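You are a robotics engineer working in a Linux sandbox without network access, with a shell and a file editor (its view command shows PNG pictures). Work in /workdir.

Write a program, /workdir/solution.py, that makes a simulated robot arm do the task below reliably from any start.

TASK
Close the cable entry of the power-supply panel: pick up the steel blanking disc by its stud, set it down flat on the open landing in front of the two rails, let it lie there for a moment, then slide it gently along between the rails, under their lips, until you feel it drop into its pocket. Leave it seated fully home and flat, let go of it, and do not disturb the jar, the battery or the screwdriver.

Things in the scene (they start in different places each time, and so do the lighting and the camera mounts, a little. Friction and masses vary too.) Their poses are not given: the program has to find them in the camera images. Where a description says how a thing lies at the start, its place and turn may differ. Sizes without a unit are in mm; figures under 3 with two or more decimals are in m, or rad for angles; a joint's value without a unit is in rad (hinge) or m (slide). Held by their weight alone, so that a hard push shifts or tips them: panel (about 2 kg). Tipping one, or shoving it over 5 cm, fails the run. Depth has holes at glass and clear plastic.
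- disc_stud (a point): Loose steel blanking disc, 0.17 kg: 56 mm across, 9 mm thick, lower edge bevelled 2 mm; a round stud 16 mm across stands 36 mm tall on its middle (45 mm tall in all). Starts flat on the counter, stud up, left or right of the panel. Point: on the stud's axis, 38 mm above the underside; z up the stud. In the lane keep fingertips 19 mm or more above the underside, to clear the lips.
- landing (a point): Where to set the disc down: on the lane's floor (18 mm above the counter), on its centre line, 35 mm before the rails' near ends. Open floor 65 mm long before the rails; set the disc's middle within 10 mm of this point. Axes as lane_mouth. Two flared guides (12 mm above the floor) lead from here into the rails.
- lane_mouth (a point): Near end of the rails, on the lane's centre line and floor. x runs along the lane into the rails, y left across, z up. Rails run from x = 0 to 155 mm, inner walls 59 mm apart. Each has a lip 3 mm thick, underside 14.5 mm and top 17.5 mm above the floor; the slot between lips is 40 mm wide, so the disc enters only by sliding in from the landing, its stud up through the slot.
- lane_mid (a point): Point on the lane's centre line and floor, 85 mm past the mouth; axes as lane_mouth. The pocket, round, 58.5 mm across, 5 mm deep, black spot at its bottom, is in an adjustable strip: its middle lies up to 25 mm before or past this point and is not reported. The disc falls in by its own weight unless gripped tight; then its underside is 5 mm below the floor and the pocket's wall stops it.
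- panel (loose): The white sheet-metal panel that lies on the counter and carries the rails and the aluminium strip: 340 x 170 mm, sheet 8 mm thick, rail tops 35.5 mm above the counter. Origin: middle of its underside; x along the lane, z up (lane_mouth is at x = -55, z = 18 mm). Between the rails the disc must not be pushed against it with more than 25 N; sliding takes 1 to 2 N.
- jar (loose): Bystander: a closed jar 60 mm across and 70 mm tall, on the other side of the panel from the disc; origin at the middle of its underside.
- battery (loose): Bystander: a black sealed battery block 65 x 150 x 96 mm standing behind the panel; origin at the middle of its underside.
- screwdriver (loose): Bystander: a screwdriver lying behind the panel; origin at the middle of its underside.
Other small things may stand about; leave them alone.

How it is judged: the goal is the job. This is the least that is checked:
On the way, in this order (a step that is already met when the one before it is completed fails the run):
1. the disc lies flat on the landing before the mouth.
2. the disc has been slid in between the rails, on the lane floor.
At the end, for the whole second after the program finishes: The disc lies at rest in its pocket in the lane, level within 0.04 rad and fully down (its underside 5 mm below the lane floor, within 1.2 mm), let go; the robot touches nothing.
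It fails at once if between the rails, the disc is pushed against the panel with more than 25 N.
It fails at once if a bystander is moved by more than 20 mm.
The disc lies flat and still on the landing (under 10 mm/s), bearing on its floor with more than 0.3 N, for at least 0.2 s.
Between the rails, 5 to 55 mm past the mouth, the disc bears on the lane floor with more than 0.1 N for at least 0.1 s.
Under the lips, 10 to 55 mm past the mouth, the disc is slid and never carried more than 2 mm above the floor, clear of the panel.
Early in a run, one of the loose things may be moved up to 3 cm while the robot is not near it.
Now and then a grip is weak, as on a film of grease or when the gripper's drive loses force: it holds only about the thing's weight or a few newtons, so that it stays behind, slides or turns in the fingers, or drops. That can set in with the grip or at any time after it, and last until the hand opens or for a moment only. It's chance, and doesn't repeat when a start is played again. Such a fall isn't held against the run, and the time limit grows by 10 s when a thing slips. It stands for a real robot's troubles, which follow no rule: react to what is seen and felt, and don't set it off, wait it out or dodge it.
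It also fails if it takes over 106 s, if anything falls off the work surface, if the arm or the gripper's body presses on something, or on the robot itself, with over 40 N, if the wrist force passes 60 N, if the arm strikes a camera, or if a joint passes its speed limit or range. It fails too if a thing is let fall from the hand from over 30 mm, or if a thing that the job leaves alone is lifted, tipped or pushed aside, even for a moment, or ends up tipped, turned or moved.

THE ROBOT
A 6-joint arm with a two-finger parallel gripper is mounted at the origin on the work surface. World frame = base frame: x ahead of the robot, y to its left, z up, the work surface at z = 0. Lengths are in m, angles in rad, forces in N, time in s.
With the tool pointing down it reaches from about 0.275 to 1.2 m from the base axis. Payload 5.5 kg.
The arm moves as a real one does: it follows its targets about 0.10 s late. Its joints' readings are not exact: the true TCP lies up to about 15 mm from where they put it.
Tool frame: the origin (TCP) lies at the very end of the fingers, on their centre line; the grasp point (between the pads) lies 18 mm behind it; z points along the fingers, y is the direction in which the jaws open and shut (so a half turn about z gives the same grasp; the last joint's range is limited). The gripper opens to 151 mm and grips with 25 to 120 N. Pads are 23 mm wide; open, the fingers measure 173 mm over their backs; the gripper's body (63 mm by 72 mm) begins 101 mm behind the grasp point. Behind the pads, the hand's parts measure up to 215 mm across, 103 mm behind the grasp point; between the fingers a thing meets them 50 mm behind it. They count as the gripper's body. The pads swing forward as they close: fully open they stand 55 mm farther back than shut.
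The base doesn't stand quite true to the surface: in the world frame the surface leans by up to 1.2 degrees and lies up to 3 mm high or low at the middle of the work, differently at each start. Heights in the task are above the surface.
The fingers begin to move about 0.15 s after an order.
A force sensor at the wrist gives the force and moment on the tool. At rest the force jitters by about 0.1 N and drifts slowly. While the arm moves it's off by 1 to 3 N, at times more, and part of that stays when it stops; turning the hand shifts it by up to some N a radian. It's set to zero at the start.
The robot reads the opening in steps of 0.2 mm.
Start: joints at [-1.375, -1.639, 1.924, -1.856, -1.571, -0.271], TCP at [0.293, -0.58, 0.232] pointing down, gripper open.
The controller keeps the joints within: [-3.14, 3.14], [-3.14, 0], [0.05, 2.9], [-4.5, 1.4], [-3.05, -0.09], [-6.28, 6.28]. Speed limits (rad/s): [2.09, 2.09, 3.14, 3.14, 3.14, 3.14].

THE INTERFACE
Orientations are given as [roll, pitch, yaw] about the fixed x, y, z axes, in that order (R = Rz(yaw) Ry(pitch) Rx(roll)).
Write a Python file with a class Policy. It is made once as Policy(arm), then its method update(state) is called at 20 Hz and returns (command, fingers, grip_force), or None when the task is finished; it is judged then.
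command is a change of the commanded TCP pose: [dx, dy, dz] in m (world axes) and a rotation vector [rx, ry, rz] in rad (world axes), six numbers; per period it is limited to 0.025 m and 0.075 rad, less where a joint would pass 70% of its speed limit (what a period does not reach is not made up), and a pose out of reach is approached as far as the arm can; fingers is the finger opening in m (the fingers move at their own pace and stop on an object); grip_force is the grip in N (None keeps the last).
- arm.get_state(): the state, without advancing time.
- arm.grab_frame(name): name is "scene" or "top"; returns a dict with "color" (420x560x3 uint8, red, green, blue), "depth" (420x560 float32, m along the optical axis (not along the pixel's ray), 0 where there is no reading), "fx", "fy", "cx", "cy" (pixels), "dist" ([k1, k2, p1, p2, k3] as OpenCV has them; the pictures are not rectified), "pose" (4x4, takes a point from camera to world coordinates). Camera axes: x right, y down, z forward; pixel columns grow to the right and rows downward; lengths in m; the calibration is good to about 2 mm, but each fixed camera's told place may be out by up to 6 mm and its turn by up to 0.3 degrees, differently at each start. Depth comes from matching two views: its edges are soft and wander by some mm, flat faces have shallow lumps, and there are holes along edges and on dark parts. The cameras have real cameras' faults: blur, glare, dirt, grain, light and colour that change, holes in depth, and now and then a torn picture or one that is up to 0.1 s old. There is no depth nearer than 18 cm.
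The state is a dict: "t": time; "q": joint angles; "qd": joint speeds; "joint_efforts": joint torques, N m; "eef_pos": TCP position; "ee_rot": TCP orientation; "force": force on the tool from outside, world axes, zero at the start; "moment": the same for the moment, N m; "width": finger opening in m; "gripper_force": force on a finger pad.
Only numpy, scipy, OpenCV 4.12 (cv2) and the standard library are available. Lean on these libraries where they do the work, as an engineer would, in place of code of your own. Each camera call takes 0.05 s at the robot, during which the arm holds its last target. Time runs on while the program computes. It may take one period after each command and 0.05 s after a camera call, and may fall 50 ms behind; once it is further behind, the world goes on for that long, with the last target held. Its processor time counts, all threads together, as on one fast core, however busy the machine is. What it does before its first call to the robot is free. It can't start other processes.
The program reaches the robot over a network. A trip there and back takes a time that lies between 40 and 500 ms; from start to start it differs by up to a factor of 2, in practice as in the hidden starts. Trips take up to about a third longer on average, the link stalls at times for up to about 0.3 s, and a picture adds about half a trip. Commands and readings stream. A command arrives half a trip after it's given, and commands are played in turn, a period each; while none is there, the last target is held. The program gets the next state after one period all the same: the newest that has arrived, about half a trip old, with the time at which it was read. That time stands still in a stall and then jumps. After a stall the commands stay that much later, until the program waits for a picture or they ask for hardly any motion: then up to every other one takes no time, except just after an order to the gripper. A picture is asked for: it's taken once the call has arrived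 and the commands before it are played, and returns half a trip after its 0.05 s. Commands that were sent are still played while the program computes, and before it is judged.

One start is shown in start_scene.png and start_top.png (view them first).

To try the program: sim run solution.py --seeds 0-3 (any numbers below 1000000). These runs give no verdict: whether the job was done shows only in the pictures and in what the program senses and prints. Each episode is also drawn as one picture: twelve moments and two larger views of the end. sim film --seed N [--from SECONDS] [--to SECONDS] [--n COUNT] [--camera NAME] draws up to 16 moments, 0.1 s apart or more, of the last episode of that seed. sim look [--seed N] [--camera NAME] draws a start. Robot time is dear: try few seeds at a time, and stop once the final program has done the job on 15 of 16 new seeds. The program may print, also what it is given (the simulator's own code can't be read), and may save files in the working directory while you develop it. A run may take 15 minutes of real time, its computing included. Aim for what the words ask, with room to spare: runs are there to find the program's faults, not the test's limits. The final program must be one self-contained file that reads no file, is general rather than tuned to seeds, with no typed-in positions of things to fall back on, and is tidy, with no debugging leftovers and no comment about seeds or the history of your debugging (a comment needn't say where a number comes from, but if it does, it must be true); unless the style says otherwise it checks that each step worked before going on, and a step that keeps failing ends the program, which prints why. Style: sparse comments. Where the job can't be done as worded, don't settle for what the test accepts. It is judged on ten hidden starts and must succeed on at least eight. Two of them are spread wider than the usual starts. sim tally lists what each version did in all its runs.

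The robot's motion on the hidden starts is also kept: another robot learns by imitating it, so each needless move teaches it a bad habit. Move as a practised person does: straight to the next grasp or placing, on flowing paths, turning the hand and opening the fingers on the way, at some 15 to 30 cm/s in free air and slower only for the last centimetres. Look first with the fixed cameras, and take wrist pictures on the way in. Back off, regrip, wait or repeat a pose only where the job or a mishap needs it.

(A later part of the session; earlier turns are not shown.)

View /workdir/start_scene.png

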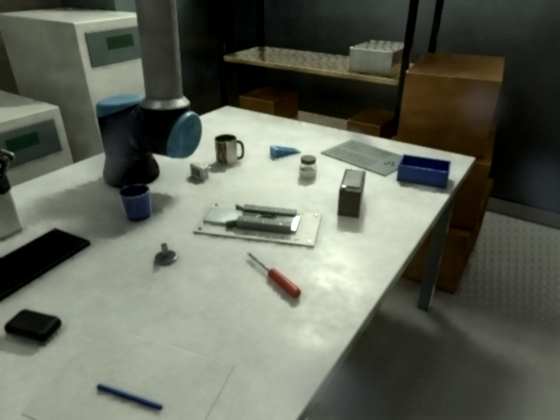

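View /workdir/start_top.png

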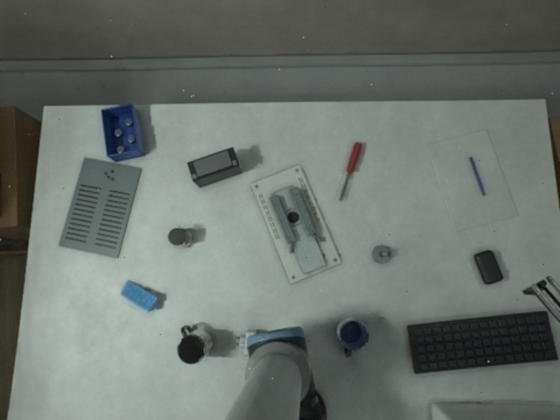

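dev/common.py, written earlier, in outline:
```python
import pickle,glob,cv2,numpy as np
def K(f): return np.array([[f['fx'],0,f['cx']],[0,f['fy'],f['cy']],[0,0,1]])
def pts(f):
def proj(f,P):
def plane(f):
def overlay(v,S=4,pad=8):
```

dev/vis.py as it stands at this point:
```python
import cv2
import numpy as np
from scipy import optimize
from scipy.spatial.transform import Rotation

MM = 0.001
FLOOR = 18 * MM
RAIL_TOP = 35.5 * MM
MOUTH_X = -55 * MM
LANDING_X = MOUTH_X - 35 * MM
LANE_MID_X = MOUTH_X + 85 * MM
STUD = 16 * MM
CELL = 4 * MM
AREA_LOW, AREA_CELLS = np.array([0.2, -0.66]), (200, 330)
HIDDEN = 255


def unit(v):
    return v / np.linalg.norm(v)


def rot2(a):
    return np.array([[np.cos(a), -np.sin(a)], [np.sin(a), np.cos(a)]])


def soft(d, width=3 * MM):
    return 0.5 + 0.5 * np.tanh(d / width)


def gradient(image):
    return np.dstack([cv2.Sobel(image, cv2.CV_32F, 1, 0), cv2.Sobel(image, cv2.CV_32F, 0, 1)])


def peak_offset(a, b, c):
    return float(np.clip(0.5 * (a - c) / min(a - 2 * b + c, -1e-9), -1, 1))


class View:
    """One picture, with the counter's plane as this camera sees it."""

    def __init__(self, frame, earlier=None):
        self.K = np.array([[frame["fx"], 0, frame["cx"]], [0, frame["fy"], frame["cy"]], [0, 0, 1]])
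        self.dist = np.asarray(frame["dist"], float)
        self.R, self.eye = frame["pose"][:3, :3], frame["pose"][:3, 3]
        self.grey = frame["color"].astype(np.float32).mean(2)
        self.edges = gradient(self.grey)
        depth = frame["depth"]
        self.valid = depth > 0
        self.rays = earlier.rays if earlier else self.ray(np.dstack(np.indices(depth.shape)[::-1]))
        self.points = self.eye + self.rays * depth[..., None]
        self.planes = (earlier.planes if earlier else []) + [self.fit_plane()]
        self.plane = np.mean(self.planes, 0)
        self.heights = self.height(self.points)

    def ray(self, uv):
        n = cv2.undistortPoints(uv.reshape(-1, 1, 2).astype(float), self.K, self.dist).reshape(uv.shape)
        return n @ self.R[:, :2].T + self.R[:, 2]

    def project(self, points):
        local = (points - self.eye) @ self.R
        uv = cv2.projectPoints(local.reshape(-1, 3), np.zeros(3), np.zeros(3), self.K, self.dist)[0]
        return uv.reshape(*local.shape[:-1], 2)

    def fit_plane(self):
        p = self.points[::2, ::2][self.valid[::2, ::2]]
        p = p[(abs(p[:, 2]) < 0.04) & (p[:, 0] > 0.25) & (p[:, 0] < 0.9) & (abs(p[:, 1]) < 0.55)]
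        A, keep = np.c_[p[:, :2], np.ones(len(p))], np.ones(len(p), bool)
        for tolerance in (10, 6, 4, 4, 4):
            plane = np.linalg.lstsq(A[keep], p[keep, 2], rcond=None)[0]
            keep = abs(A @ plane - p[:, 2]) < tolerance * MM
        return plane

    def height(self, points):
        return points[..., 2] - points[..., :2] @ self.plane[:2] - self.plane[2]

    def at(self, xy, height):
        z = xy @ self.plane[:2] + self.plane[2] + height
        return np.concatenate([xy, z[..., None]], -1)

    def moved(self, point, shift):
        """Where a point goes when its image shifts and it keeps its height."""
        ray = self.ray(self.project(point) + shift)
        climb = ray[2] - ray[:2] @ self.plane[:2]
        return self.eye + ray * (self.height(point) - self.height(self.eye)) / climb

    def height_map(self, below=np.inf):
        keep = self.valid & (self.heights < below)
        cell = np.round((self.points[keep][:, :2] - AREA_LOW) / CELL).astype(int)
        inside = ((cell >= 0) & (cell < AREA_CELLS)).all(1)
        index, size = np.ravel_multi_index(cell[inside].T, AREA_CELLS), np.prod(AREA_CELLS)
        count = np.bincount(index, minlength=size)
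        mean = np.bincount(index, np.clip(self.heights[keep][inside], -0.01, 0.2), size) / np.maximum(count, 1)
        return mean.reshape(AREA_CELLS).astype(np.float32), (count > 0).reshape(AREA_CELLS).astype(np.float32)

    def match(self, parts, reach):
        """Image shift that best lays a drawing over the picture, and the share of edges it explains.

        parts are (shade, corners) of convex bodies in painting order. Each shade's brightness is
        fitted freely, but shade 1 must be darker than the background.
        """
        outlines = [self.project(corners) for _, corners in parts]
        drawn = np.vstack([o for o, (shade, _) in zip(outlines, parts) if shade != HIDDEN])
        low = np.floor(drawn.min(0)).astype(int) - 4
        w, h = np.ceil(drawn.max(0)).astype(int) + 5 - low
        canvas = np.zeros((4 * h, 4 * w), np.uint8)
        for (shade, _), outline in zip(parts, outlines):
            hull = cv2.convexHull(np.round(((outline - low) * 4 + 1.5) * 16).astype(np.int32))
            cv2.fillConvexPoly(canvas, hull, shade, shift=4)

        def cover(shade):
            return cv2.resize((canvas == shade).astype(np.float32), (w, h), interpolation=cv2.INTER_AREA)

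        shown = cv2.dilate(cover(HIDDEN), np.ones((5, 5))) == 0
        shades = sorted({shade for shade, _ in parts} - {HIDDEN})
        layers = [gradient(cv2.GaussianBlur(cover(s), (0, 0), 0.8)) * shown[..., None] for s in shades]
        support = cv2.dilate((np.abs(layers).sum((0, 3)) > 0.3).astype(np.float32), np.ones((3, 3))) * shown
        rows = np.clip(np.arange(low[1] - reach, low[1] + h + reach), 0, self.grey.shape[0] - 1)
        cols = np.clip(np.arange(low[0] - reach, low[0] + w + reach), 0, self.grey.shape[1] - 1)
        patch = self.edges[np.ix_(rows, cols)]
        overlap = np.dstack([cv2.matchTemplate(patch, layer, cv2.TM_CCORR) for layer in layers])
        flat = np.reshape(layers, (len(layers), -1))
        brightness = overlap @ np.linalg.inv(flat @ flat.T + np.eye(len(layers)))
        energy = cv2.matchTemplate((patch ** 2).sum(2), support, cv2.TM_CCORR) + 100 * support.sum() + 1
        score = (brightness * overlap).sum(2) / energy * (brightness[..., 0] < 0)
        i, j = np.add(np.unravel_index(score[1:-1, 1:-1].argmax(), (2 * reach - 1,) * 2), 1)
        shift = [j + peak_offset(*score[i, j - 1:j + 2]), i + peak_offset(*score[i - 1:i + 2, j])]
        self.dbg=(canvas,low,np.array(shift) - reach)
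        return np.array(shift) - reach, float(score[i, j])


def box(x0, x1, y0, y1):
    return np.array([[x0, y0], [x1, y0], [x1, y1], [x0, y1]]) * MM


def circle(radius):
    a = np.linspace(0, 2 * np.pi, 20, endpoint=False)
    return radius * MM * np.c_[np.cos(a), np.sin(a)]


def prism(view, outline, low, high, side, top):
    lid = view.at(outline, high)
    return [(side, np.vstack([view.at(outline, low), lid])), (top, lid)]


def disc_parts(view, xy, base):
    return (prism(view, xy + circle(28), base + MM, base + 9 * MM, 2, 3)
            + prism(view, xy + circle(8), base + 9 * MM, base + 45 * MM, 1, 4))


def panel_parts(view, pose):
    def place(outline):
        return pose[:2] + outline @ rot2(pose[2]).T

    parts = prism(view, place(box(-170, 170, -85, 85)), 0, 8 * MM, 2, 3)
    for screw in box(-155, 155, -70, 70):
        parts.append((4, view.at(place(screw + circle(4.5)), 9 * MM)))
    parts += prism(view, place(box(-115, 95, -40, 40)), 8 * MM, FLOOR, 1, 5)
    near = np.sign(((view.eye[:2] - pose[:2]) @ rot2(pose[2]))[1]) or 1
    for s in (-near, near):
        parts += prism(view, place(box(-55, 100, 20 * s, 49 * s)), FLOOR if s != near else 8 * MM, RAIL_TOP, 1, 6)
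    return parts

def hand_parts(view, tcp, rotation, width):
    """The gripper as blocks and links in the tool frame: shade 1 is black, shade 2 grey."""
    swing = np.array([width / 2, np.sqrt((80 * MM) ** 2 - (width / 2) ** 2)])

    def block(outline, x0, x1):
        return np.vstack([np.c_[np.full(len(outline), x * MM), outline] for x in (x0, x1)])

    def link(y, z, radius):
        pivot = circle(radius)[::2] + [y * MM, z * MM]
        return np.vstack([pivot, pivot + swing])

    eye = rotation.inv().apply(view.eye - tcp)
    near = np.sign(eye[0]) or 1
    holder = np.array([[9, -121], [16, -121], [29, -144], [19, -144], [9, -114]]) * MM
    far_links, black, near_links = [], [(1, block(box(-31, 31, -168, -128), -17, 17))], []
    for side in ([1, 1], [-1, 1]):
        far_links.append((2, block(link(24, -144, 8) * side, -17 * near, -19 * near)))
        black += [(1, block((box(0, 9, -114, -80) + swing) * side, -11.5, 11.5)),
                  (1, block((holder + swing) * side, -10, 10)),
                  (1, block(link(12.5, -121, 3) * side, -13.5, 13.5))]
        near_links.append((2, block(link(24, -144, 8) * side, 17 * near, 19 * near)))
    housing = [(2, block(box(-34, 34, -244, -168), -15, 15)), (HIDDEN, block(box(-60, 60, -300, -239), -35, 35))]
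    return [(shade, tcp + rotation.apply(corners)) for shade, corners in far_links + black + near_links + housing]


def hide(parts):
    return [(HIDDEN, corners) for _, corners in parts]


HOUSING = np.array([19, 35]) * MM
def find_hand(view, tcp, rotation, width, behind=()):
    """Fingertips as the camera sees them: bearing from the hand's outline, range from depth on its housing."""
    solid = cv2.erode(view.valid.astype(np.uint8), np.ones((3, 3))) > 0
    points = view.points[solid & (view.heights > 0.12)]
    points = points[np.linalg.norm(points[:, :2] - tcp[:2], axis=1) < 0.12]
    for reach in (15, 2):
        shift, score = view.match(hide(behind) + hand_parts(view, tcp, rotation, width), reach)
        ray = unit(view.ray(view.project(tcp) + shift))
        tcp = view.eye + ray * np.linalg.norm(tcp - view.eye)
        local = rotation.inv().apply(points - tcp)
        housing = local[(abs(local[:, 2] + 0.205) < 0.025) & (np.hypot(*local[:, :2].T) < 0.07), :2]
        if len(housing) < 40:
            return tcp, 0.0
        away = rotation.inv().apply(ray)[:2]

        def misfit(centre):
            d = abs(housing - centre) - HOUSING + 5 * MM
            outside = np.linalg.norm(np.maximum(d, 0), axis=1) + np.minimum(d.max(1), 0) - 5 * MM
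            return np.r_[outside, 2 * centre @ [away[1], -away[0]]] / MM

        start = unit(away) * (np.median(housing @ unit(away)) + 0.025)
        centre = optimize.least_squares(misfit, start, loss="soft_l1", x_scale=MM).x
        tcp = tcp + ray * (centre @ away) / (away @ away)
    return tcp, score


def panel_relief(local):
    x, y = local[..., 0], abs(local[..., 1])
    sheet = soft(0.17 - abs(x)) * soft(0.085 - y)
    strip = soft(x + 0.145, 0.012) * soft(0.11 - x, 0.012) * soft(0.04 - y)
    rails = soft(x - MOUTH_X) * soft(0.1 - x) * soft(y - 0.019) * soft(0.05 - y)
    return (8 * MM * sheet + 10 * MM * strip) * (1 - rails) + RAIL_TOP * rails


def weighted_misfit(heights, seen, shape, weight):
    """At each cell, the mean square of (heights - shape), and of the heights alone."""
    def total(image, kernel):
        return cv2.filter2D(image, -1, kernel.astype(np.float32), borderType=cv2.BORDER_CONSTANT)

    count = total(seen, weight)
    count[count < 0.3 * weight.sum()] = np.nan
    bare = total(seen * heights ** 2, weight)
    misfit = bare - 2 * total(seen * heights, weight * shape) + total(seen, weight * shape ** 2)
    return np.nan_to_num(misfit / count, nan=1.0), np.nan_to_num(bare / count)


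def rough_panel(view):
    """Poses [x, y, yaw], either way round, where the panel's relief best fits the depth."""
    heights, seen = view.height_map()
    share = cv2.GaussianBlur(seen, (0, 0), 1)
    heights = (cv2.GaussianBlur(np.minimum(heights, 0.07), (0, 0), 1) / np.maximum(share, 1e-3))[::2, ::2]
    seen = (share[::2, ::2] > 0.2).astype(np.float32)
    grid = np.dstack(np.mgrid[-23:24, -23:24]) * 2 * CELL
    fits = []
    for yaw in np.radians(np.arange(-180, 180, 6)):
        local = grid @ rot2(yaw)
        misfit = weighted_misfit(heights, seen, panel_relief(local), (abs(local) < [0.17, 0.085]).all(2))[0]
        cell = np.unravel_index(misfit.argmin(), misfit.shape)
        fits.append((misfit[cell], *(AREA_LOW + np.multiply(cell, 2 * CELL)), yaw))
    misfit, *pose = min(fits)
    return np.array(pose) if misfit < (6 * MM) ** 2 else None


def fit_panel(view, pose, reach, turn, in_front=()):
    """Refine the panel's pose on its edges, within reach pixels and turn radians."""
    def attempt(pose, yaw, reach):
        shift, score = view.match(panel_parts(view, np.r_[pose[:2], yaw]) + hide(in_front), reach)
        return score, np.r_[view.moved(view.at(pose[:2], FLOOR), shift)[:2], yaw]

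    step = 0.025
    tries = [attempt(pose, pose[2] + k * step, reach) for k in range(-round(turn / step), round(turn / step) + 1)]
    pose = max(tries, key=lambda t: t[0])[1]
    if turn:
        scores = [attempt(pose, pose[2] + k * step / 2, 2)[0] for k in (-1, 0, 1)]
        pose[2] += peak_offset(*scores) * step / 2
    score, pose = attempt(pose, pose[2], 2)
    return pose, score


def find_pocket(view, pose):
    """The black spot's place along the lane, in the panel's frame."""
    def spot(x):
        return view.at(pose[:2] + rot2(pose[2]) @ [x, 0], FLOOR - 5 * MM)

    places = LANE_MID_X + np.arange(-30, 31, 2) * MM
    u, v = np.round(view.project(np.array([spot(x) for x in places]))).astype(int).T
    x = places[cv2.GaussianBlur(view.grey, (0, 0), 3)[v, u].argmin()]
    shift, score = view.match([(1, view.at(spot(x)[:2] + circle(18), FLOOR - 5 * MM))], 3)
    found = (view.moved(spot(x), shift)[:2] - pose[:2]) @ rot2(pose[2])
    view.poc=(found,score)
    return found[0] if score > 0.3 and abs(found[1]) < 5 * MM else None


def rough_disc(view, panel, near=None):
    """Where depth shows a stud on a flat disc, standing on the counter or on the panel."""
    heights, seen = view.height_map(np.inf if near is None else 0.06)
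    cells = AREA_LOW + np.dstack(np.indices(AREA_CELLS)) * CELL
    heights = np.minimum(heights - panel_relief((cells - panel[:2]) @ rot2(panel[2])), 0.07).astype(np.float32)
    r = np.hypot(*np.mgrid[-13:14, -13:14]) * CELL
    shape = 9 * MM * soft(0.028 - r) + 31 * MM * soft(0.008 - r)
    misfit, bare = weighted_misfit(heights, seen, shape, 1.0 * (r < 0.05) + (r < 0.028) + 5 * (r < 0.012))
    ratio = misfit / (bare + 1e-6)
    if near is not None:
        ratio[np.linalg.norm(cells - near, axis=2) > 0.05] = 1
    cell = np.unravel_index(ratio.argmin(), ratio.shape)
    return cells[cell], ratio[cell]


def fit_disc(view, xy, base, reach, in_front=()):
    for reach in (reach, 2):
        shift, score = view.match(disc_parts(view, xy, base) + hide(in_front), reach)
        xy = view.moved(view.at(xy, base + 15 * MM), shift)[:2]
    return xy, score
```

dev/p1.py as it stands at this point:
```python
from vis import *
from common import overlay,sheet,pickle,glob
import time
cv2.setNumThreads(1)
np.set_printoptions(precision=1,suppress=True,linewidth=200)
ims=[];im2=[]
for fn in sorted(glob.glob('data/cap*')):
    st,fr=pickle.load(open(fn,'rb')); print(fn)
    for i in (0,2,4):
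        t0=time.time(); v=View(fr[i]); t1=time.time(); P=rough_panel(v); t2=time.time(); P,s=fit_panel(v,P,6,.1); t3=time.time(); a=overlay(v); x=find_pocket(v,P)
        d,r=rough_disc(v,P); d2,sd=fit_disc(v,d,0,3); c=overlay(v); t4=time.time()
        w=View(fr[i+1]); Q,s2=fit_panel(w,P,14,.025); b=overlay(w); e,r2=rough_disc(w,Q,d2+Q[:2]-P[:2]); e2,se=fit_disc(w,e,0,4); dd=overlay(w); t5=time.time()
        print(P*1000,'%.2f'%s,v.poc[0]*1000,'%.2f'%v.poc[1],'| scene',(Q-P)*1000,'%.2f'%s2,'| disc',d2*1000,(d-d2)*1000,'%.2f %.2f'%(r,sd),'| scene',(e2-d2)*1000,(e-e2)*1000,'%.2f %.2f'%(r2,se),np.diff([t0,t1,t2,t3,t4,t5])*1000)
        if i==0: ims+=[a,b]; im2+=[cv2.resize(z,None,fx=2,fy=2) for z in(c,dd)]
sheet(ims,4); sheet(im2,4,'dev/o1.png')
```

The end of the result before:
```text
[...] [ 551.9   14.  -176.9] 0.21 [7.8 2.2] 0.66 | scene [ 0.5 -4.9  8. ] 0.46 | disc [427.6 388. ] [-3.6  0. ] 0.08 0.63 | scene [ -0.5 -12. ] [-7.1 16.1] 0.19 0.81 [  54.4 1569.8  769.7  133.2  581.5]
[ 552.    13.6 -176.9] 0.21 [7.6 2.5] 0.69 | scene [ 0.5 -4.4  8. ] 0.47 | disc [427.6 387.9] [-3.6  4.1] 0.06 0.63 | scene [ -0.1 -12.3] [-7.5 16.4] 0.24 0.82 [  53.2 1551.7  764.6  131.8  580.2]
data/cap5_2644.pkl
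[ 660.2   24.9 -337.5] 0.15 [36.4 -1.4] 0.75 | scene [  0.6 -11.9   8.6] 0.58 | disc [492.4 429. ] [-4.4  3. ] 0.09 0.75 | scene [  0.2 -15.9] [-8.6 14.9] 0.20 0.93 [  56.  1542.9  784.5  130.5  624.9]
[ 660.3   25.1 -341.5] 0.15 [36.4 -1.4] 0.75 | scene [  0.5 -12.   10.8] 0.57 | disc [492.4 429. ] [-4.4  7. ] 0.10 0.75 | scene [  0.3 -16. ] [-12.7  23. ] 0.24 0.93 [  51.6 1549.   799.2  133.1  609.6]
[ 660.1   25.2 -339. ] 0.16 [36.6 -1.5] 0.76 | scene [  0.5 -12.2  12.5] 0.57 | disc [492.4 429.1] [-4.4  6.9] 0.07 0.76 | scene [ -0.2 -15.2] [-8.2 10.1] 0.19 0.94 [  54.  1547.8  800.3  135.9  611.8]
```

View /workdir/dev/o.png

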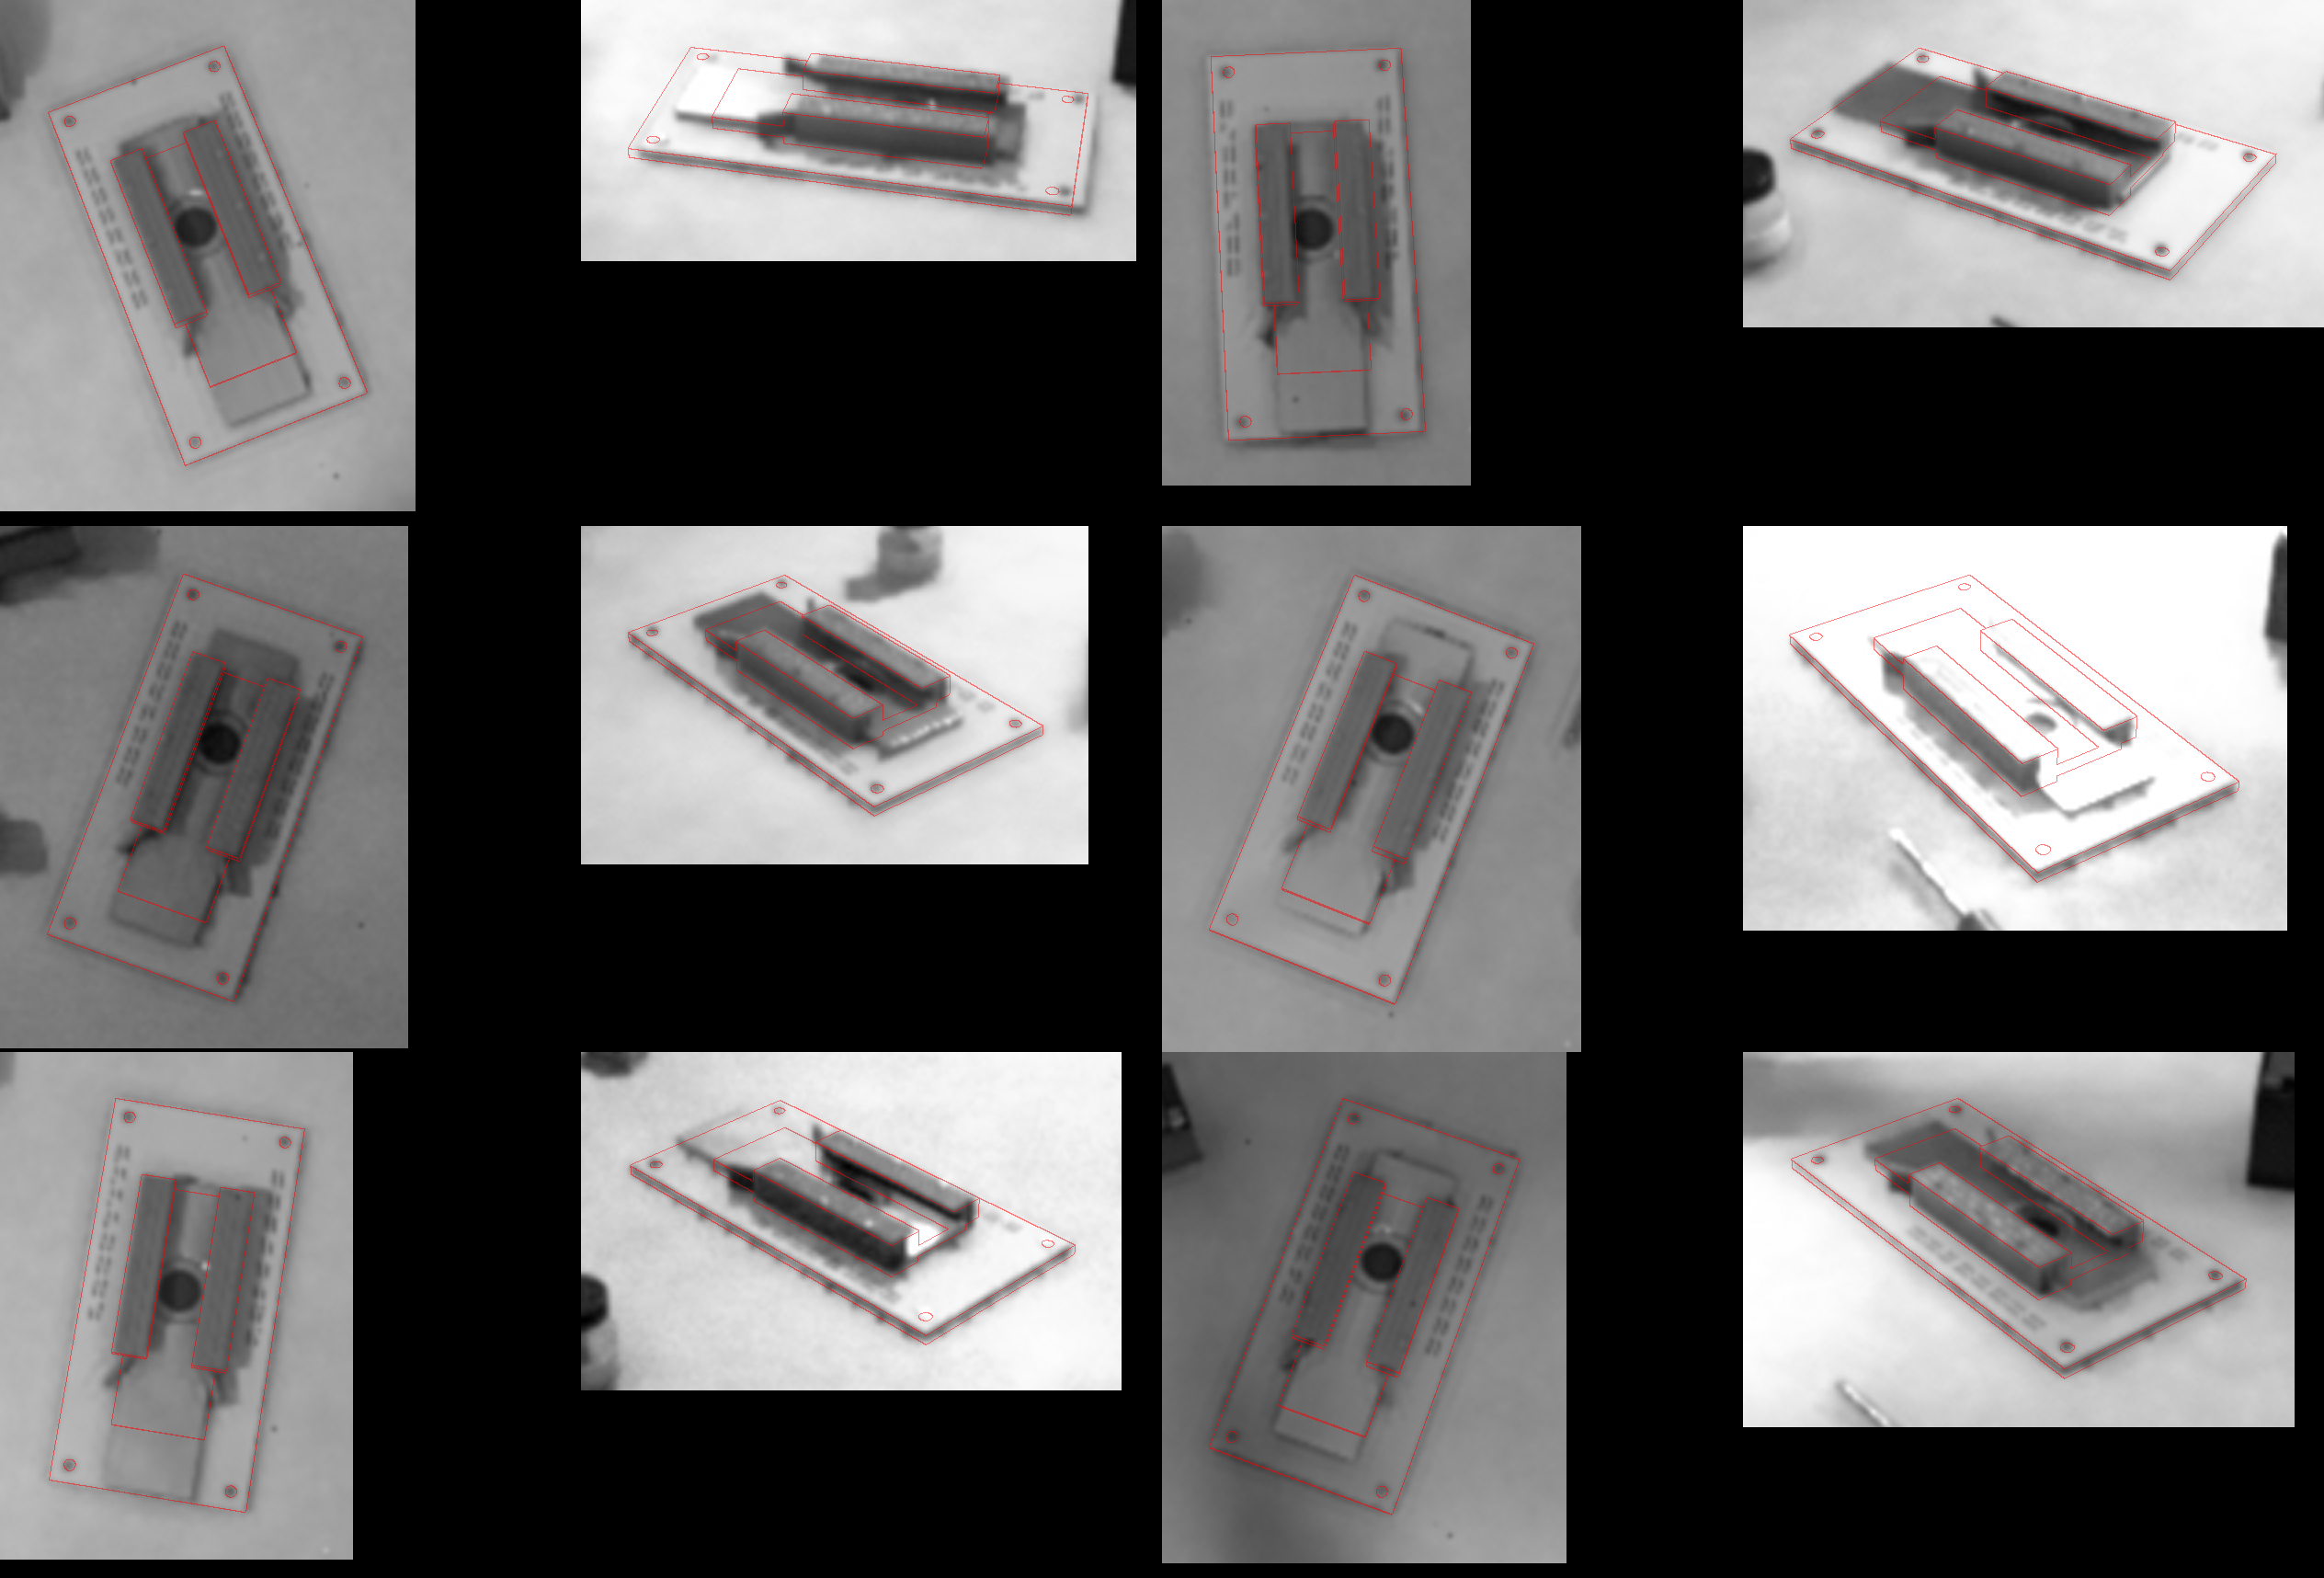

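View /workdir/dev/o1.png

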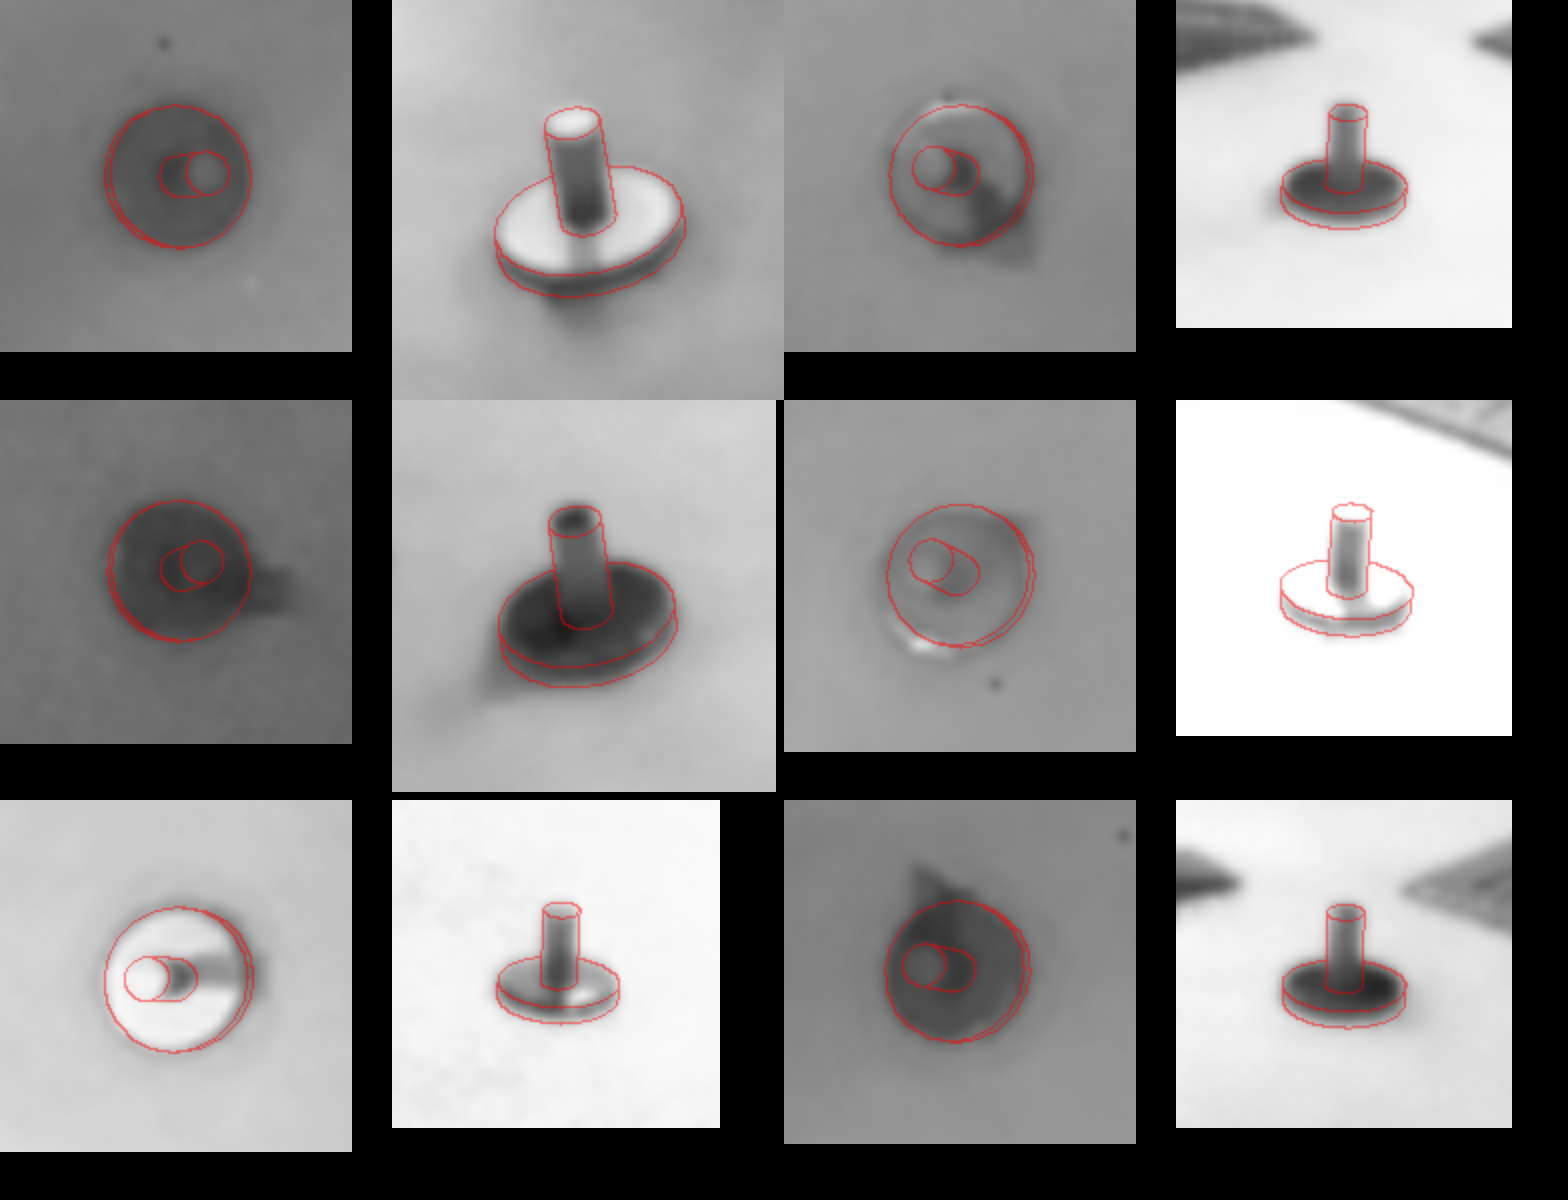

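```bash
cd /workdir; python3 - <<'E'
s=open('dev/vis.py').read()
def rep(a,b,new):
    global s
    i=s.index(a); j=s.index(b,i+1); s=s[:i]+new+s[j:]
rep('def panel_parts','def hand_parts','''def panel_parts(view, pose, pocket):
    def place(outline):
        return pose[:2] + outline @ rot2(pose[2]).T

    def slab(outline, low, high, side, end, top):
        corners = place(outline)
        walls = [(shade, np.vstack([view.at(corners[edge], low), view.at(corners[edge], high)]))
                 for shade, edge in ((side, [0, 1] if near[1] < 0 else [2, 3]), (end, [0, 3] if near[0] < 0 else [1, 2]))]
        return walls + [(top, view.at(corners, high))]

    def rail(s):
        y0, y1 = sorted((20 * s, 48 * s))
        guide = place(np.array([[-55, 29.5 * s], [-83, 44 * s], [-82, 47 * s], [-55, 33 * s]]) * MM)
        return prism(view, guide, FLOOR, 30 * MM, 1, 1) + slab(
            box(-55, 100, y0, y1), 8 * MM if s == near[1] else FLOOR, RAIL_TOP, 1, 1, 2)

    near = np.where((view.eye[:2] - pose[:2]) @ rot2(pose[2]) < 0, -1, 1)
    parts = slab(box(-170, 170, -85, 85), 0, 8 * MM, 3, 4, 5)
    parts += [(6, view.at(place(screw + circle(4.5)), 9 * MM)) for screw in SCREWS]
    parts += slab(box(-175, 93, -38, 38) + [pocket, 0], 8 * MM, FLOOR, 7, 7, 8)
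    lane = [(HIDDEN, view.at(place(box(-50, 95, -20, 20)), FLOOR))]
    return parts + rail(-near[1]) + lane + rail(near[1])


''')
s=s.replace("def circle(radius):","SCREWS = box(-155, 155, -70, 70)\ndef circle(radius):")
rep('def rough_panel','def find_pocket','''def rough_panel(view):
    """Pose [x, y, yaw] at which the panel's relief best fits the depth."""
    heights, seen = view.height_map()
    share = cv2.GaussianBlur(seen, (0, 0), 1)
    heights = (cv2.GaussianBlur(np.minimum(heights, 0.07), (0, 0), 1) / np.maximum(share, 1e-3))[::3, ::3]
    seen = (share[::3, ::3] > 0.2).astype(np.float32)
    grid = np.dstack(np.mgrid[-16:17, -16:17]) * 3 * CELL
    fits = []
    for yaw in np.radians(np.arange(-180, 180, 10)):
        local = grid @ rot2(yaw)
        misfit = weighted_misfit(heights, seen, panel_relief(local), (abs(local) < [0.17, 0.085]).all(2))[0]
        cell = np.unravel_index(misfit.argmin(), misfit.shape)
        fits.append((misfit[cell], *(AREA_LOW + np.multiply(cell, 3 * CELL)), yaw))
    pose = np.array(min(fits)[1:])
    near = view.valid & (abs((view.points[..., :2] - pose[:2]) @ rot2(pose[2])) < [0.19, 0.095]).all(2)
    xy, heights = view.points[near][::2, :2], view.heights[near][::2]
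    flipped = pose + np.r_[rot2(pose[2]) @ [0.045, 0], np.pi]
    fits = [optimize.least_squares(lambda p: (panel_relief((xy - p[:2]) @ rot2(p[2])) - heights) / (3 * MM),
                                   start, loss="cauchy", x_scale=[1, 1, 10], ftol=1e-4) for start in (pose, flipped)]
    best = min(fits, key=lambda fit: fit.cost)
    view.rp=[round(f.cost/len(xy),2) for f in fits]
    return best.x if best.cost < 0.5 * len(xy) else None


def screw_fit(view, pose):
    """Refine the panel's pose on the corner screws, if at least three show where they should."""
    model, found = [], []
    for screw in SCREWS:
        centre = view.at(pose[:2] + rot2(pose[2]) @ screw, 9 * MM)
        shift, score = view.match([(1, view.at(centre[:2] + circle(4.5), 9 * MM))], 3)
        if score > 0.08:
            model.append(screw)
            found.append(view.moved(centre, shift)[:2])
    view.sf=len(found)
    if len(found) < 3:
        return pose
    fit = optimize.least_squares(lambda p: ((found - p[:2]) @ rot2(p[2]) - model).ravel() / MM, pose, loss="cauchy")
    view.sf=(len(found),fit.fun.round(1))
    return fit.x if np.median(abs(fit.fun)) < 1.5 else pose


def fit_panel(view, pose, pocket, reach, turn=0.0, in_front=()):
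    """Refine the panel's pose on its edges, within reach pixels and turn radians."""
    def attempt(xy, yaw, reach):
        shift, score = view.match(panel_parts(view, np.r_[xy, yaw], pocket) + hide(in_front), reach)
        return np.r_[view.moved(view.at(xy, FLOOR), shift)[:2], yaw], score

    step = 0.04
    turns = step * np.arange(-round(turn / step), round(turn / step) + 1)
    pose, _ = max((attempt(pose[:2], pose[2] + t, reach) for t in turns), key=lambda fit: fit[1])
    if turn:
        pose[2] += peak_offset(*[attempt(pose[:2], pose[2] + k * step / 2, 2)[1] for k in (-1, 0, 1)]) * step / 2
    return attempt(pose[:2], pose[2], 2)


''')
s=s.replace("self.edges = gradient(self.grey)","edges = gradient(self.grey)\n        self.edges = edges / np.sqrt(1 + np.linalg.norm(edges, axis=2, keepdims=True) / 40)")
s=s.replace("""        score = (brightness * overlap).sum(2) / energy * (brightness[..., 0] < 0)
""","""        explained = (brightness * overlap).sum(2) * (brightness[..., 0] < 0)
        score = explained / np.sqrt(energy)
""").replace("float(score[i, j])","float(explained[i, j] / energy[i, j])")
open('dev/vis.py','w').write(s)
E
cat > dev/p1.py <<'E'
from vis import *
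from common import overlay,sheet,pickle,glob
import time
cv2.setNumThreads(1)
np.set_printoptions(precision=1,suppress=True,linewidth=200)
ims=[];im2=[]
for fn in sorted(glob.glob('data/cap*')):
    st,fr=pickle.load(open(fn,'rb')); print(fn)
    for i in (0,2,4):
        t0=time.time(); v=View(fr[i]); t1=time.time(); P0=rough_panel(v); t2=time.time(); P=screw_fit(v,P0); t3=time.time();  x=find_pocket(v,P)
        d,r=rough_disc(v,P); d2,sd=fit_disc(v,d,0,3); c=overlay(v); t4=time.time()
        w=View(fr[i+1]); Q,s2=fit_panel(w,P,x,22); b=overlay(w); t5=time.time();  e2,se=fit_disc(w,d2,0,22); dd=overlay(w); t6=time.time()
        Q2=screw_fit(w,Q)
        print(P*1000,(P0-P)*1000,v.rp,v.sf[0],v.poc[0]*1000,'%.2f'%v.poc[1],'| scene',(Q-P)*1000,'%.2f'%s2,(Q2-Q)*1000,'| disc',(e2-d2)*1000,'%.2f %.2f'%(sd,se),(np.diff([t0,t1,t2,t3,t4,t5,t6])*1000).round())
        if i==0: ims+=[b]; im2+=[cv2.resize(z,None,fx=2,fy=2) for z in(c,dd)]
sheet(ims,3); sheet(im2,4,'dev/o1.png')
E
python3 dev/p1.py
```

View /workdir/dev/o.png

```text
data/cap0_879.pkl
[644.7  56.7 359.9] [ 0.1 -1.  11.2] [np.float64(0.37), np.float64(0.54)] 4 [20.9  0.2] 0.64 | scene [ 7. -7.  0.] 0.64 [-2.1  0.3  9.8] | disc [ 3.2 -8.7] 0.71 0.77 [ 75. 760.  18. 130. 294.  48.]
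[644.7  56.5 359.9] [ 0.7 -0.2 -0.7] [np.float64(0.37), np.float64(0.51)] 4 [20.8  0.3] 0.63 | scene [ 6.6 -6.9  0. ] 0.64 [-1.7  1.1 14.3] | disc [ 3.6 -9.1] 0.71 0.77 [166. 758.  22. 130. 233.  39.]
[644.7  56.6 360.1] [ -1.1  -0.7 -12.4] [np.float64(0.37), np.float64(0.53)] 4 [20.9  0.2] 0.63 | scene [ 7.  -6.9  0. ] 0.64 [-2.1  0.2  9.2] | disc [ 3.2 -8.8] 0.71 0.77 [ 89. 773.  19. 125. 207.  39.]
data/cap1_884.pkl
[570.1 -60.7  66.3] [ 0.3 -1.7 -2.4] [np.float64(0.36), np.float64(0.52)] 4 [9.4 0.8] 0.59 | scene [-1.9  2.7  0. ] 0.70 [-1.7  2.1  0.4] | disc [-1.2 -1.3] 0.37 0.88 [ 80. 722.  18. 126. 238.  35.]
[570.  -60.8  66.5] [-1.7 -1.3 14.2] [np.float64(0.34), np.float64(0.5)] 4 [9.5 0.8] 0.59 | scene [-1.8  2.6  0. ] 0.69 [-1.7  1.9 -1.9] | disc [-0.7 -2.4] 0.36 0.89 [ 83. 725.  17. 126. 240.  35.]
[570.  -60.8  66.1] [-0.3 -1.7 -0.7] [np.float64(0.36), np.float64(0.52)] 4 [9.5 0.8] 0.59 | scene [-1.8  2.6  0. ] 0.69 [-1.6  2.   0.3] | disc [-1. -2.] 0.36 0.88 [ 83. 755.  19. 128. 238.  34.]
data/cap2_883.pkl
[ 574.6   63.1 -328.7] [ 3.5 -0.4  4.7] [np.float64(0.35), np.float64(0.48)] 4 [35.   0.7] 0.60 | scene [-7.  3.  0.] 0.63 [-2.4  3.5 -0.3] | disc [-6.   4.3] 0.64 0.75 [ 59. 742.  20. 118. 195.  30.]
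[ 574.4   63.  -328.4] [3.  0.9 0.3] [np.float64(0.36), np.float64(0.49)] 4 [34.9  1. ] 0.59 | scene [-7.1  3.4  0. ] 0.63 [-2.4  3.6 -0.5] | disc [-6.2  4.3] 0.62 0.76 [ 47. 579.  13. 107. 184.  29.]
[ 574.5   63.  -328.5] [1.9 0.1 3.3] [np.float64(0.37), np.float64(0.5)] 4 [35.  1.] 0.58 | scene [-7.4  3.7  0. ] 0.63 [-2.4  3.9 -0.4] | disc [-6.2  4. ] 0.62 0.75 [ 51. 567.  16. 110. 182.  29.]
data/cap3_882.pkl
[ 652.5  -56.1 -391.6] [  4.    0.4 -15.7] [np.float64(0.38), np.float64(0.44)] 4 [46.   0.6] 0.66 | scene [-1.7 -7.3  0. ] 0.62 [0. 0. 0.] | disc [-4.1 -9.7] 0.35 0.79 [ 58. 737.  20. 127. 251.  35.]
[ 652.4  -56.1 -391.8] [ 0.9  0.1 -9. ] [np.float64(0.38), np.float64(0.44)] 4 [46.   0.7] 0.65 | scene [-1.7 -7.   0. ] 0.61 [0. 0. 0.] | disc [-4.4 -9.3] 0.35 0.77 [ 59. 747.  19. 123. 251.  34.]
[ 652.4  -56.1 -391. ] [ 3.  -0.5  1.9] [np.float64(0.38), np.float64(0.45)] 4 [46.   0.7] 0.65 | scene [-1.6 -7.   0. ] 0.60 [0. 0. 0.] | disc [ -4. -10.] 0.34 0.78 [ 60. 745.  17. 129. 256.  36.]
data/cap4_2669.pkl
[ 551.8   15.5 -176. ] [-1.   0.   1.6] [np.float64(0.38), np.float64(0.55)] 4 [8.2 0.6] 0.62 | scene [ 0.3 -6.4  0. ] 0.62 [0. 0. 0.] | disc [ -0.5 -11.6] 0.56 0.80 [ 45. 578.  11.  90. 164.  23.]
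[ 552.    15.4 -176.7] [-1.4  0.5 -7.3] [np.float64(0.37), np.float64(0.53)] 4 [8.  0.6] 0.63 | scene [ 0.4 -6.3  0. ] 0.61 [0. 0. 0.] | disc [ -0.2 -12.3] 0.56 0.80 [ 46. 612.  18. 139. 232.  34.]
[ 551.8   15.4 -175.4] [-0.9 -0.   5.6] [np.float64(0.38), np.float64(0.59)] 4 [8.2 0.6] 0.62 | scene [ 0.5 -6.3  0. ] 0.63 [0. 0. 0.] | disc [  0.1 -12.6] 0.55 0.81 [ 58. 584.  13. 109. 198.  25.]
data/cap5_2644.pkl
[ 660.9   23.7 -339.1] [ 2.8 -0.4 -4.3] [np.float64(0.37), np.float64(0.5)] 4 [35.6 -0.3] 0.72 | scene [  0.2 -10.9   0. ] 0.57 [0.2 1.4 6.3] | disc [  0.1 -15.4] 0.70 0.88 [ 50. 609.  15. 109. 204.  27.]
[ 660.7   23.9 -339.7] [4.1 0.6 0.3] [np.float64(0.38), np.float64(0.5)] 4 [36.  -0.3] 0.67 | scene [  0.4 -11.2   0. ] 0.59 [0.2 1.5 6.7] | disc [  0.2 -15.4] 0.70 0.89 [ 53. 683.  20. 126. 206.  30.]
[ 660.9   23.6 -338.5] [ 4.4 -0.5  4.1] [np.float64(0.37), np.float64(0.48)] 4 [35.6 -0.3] 0.72 | scene [  0.2 -10.9   0. ] 0.58 [-0.   1.5  5.8] | disc [ -0.4 -14.6] 0.70 0.88 [ 48. 597.  18. 101. 190.  27.]
```

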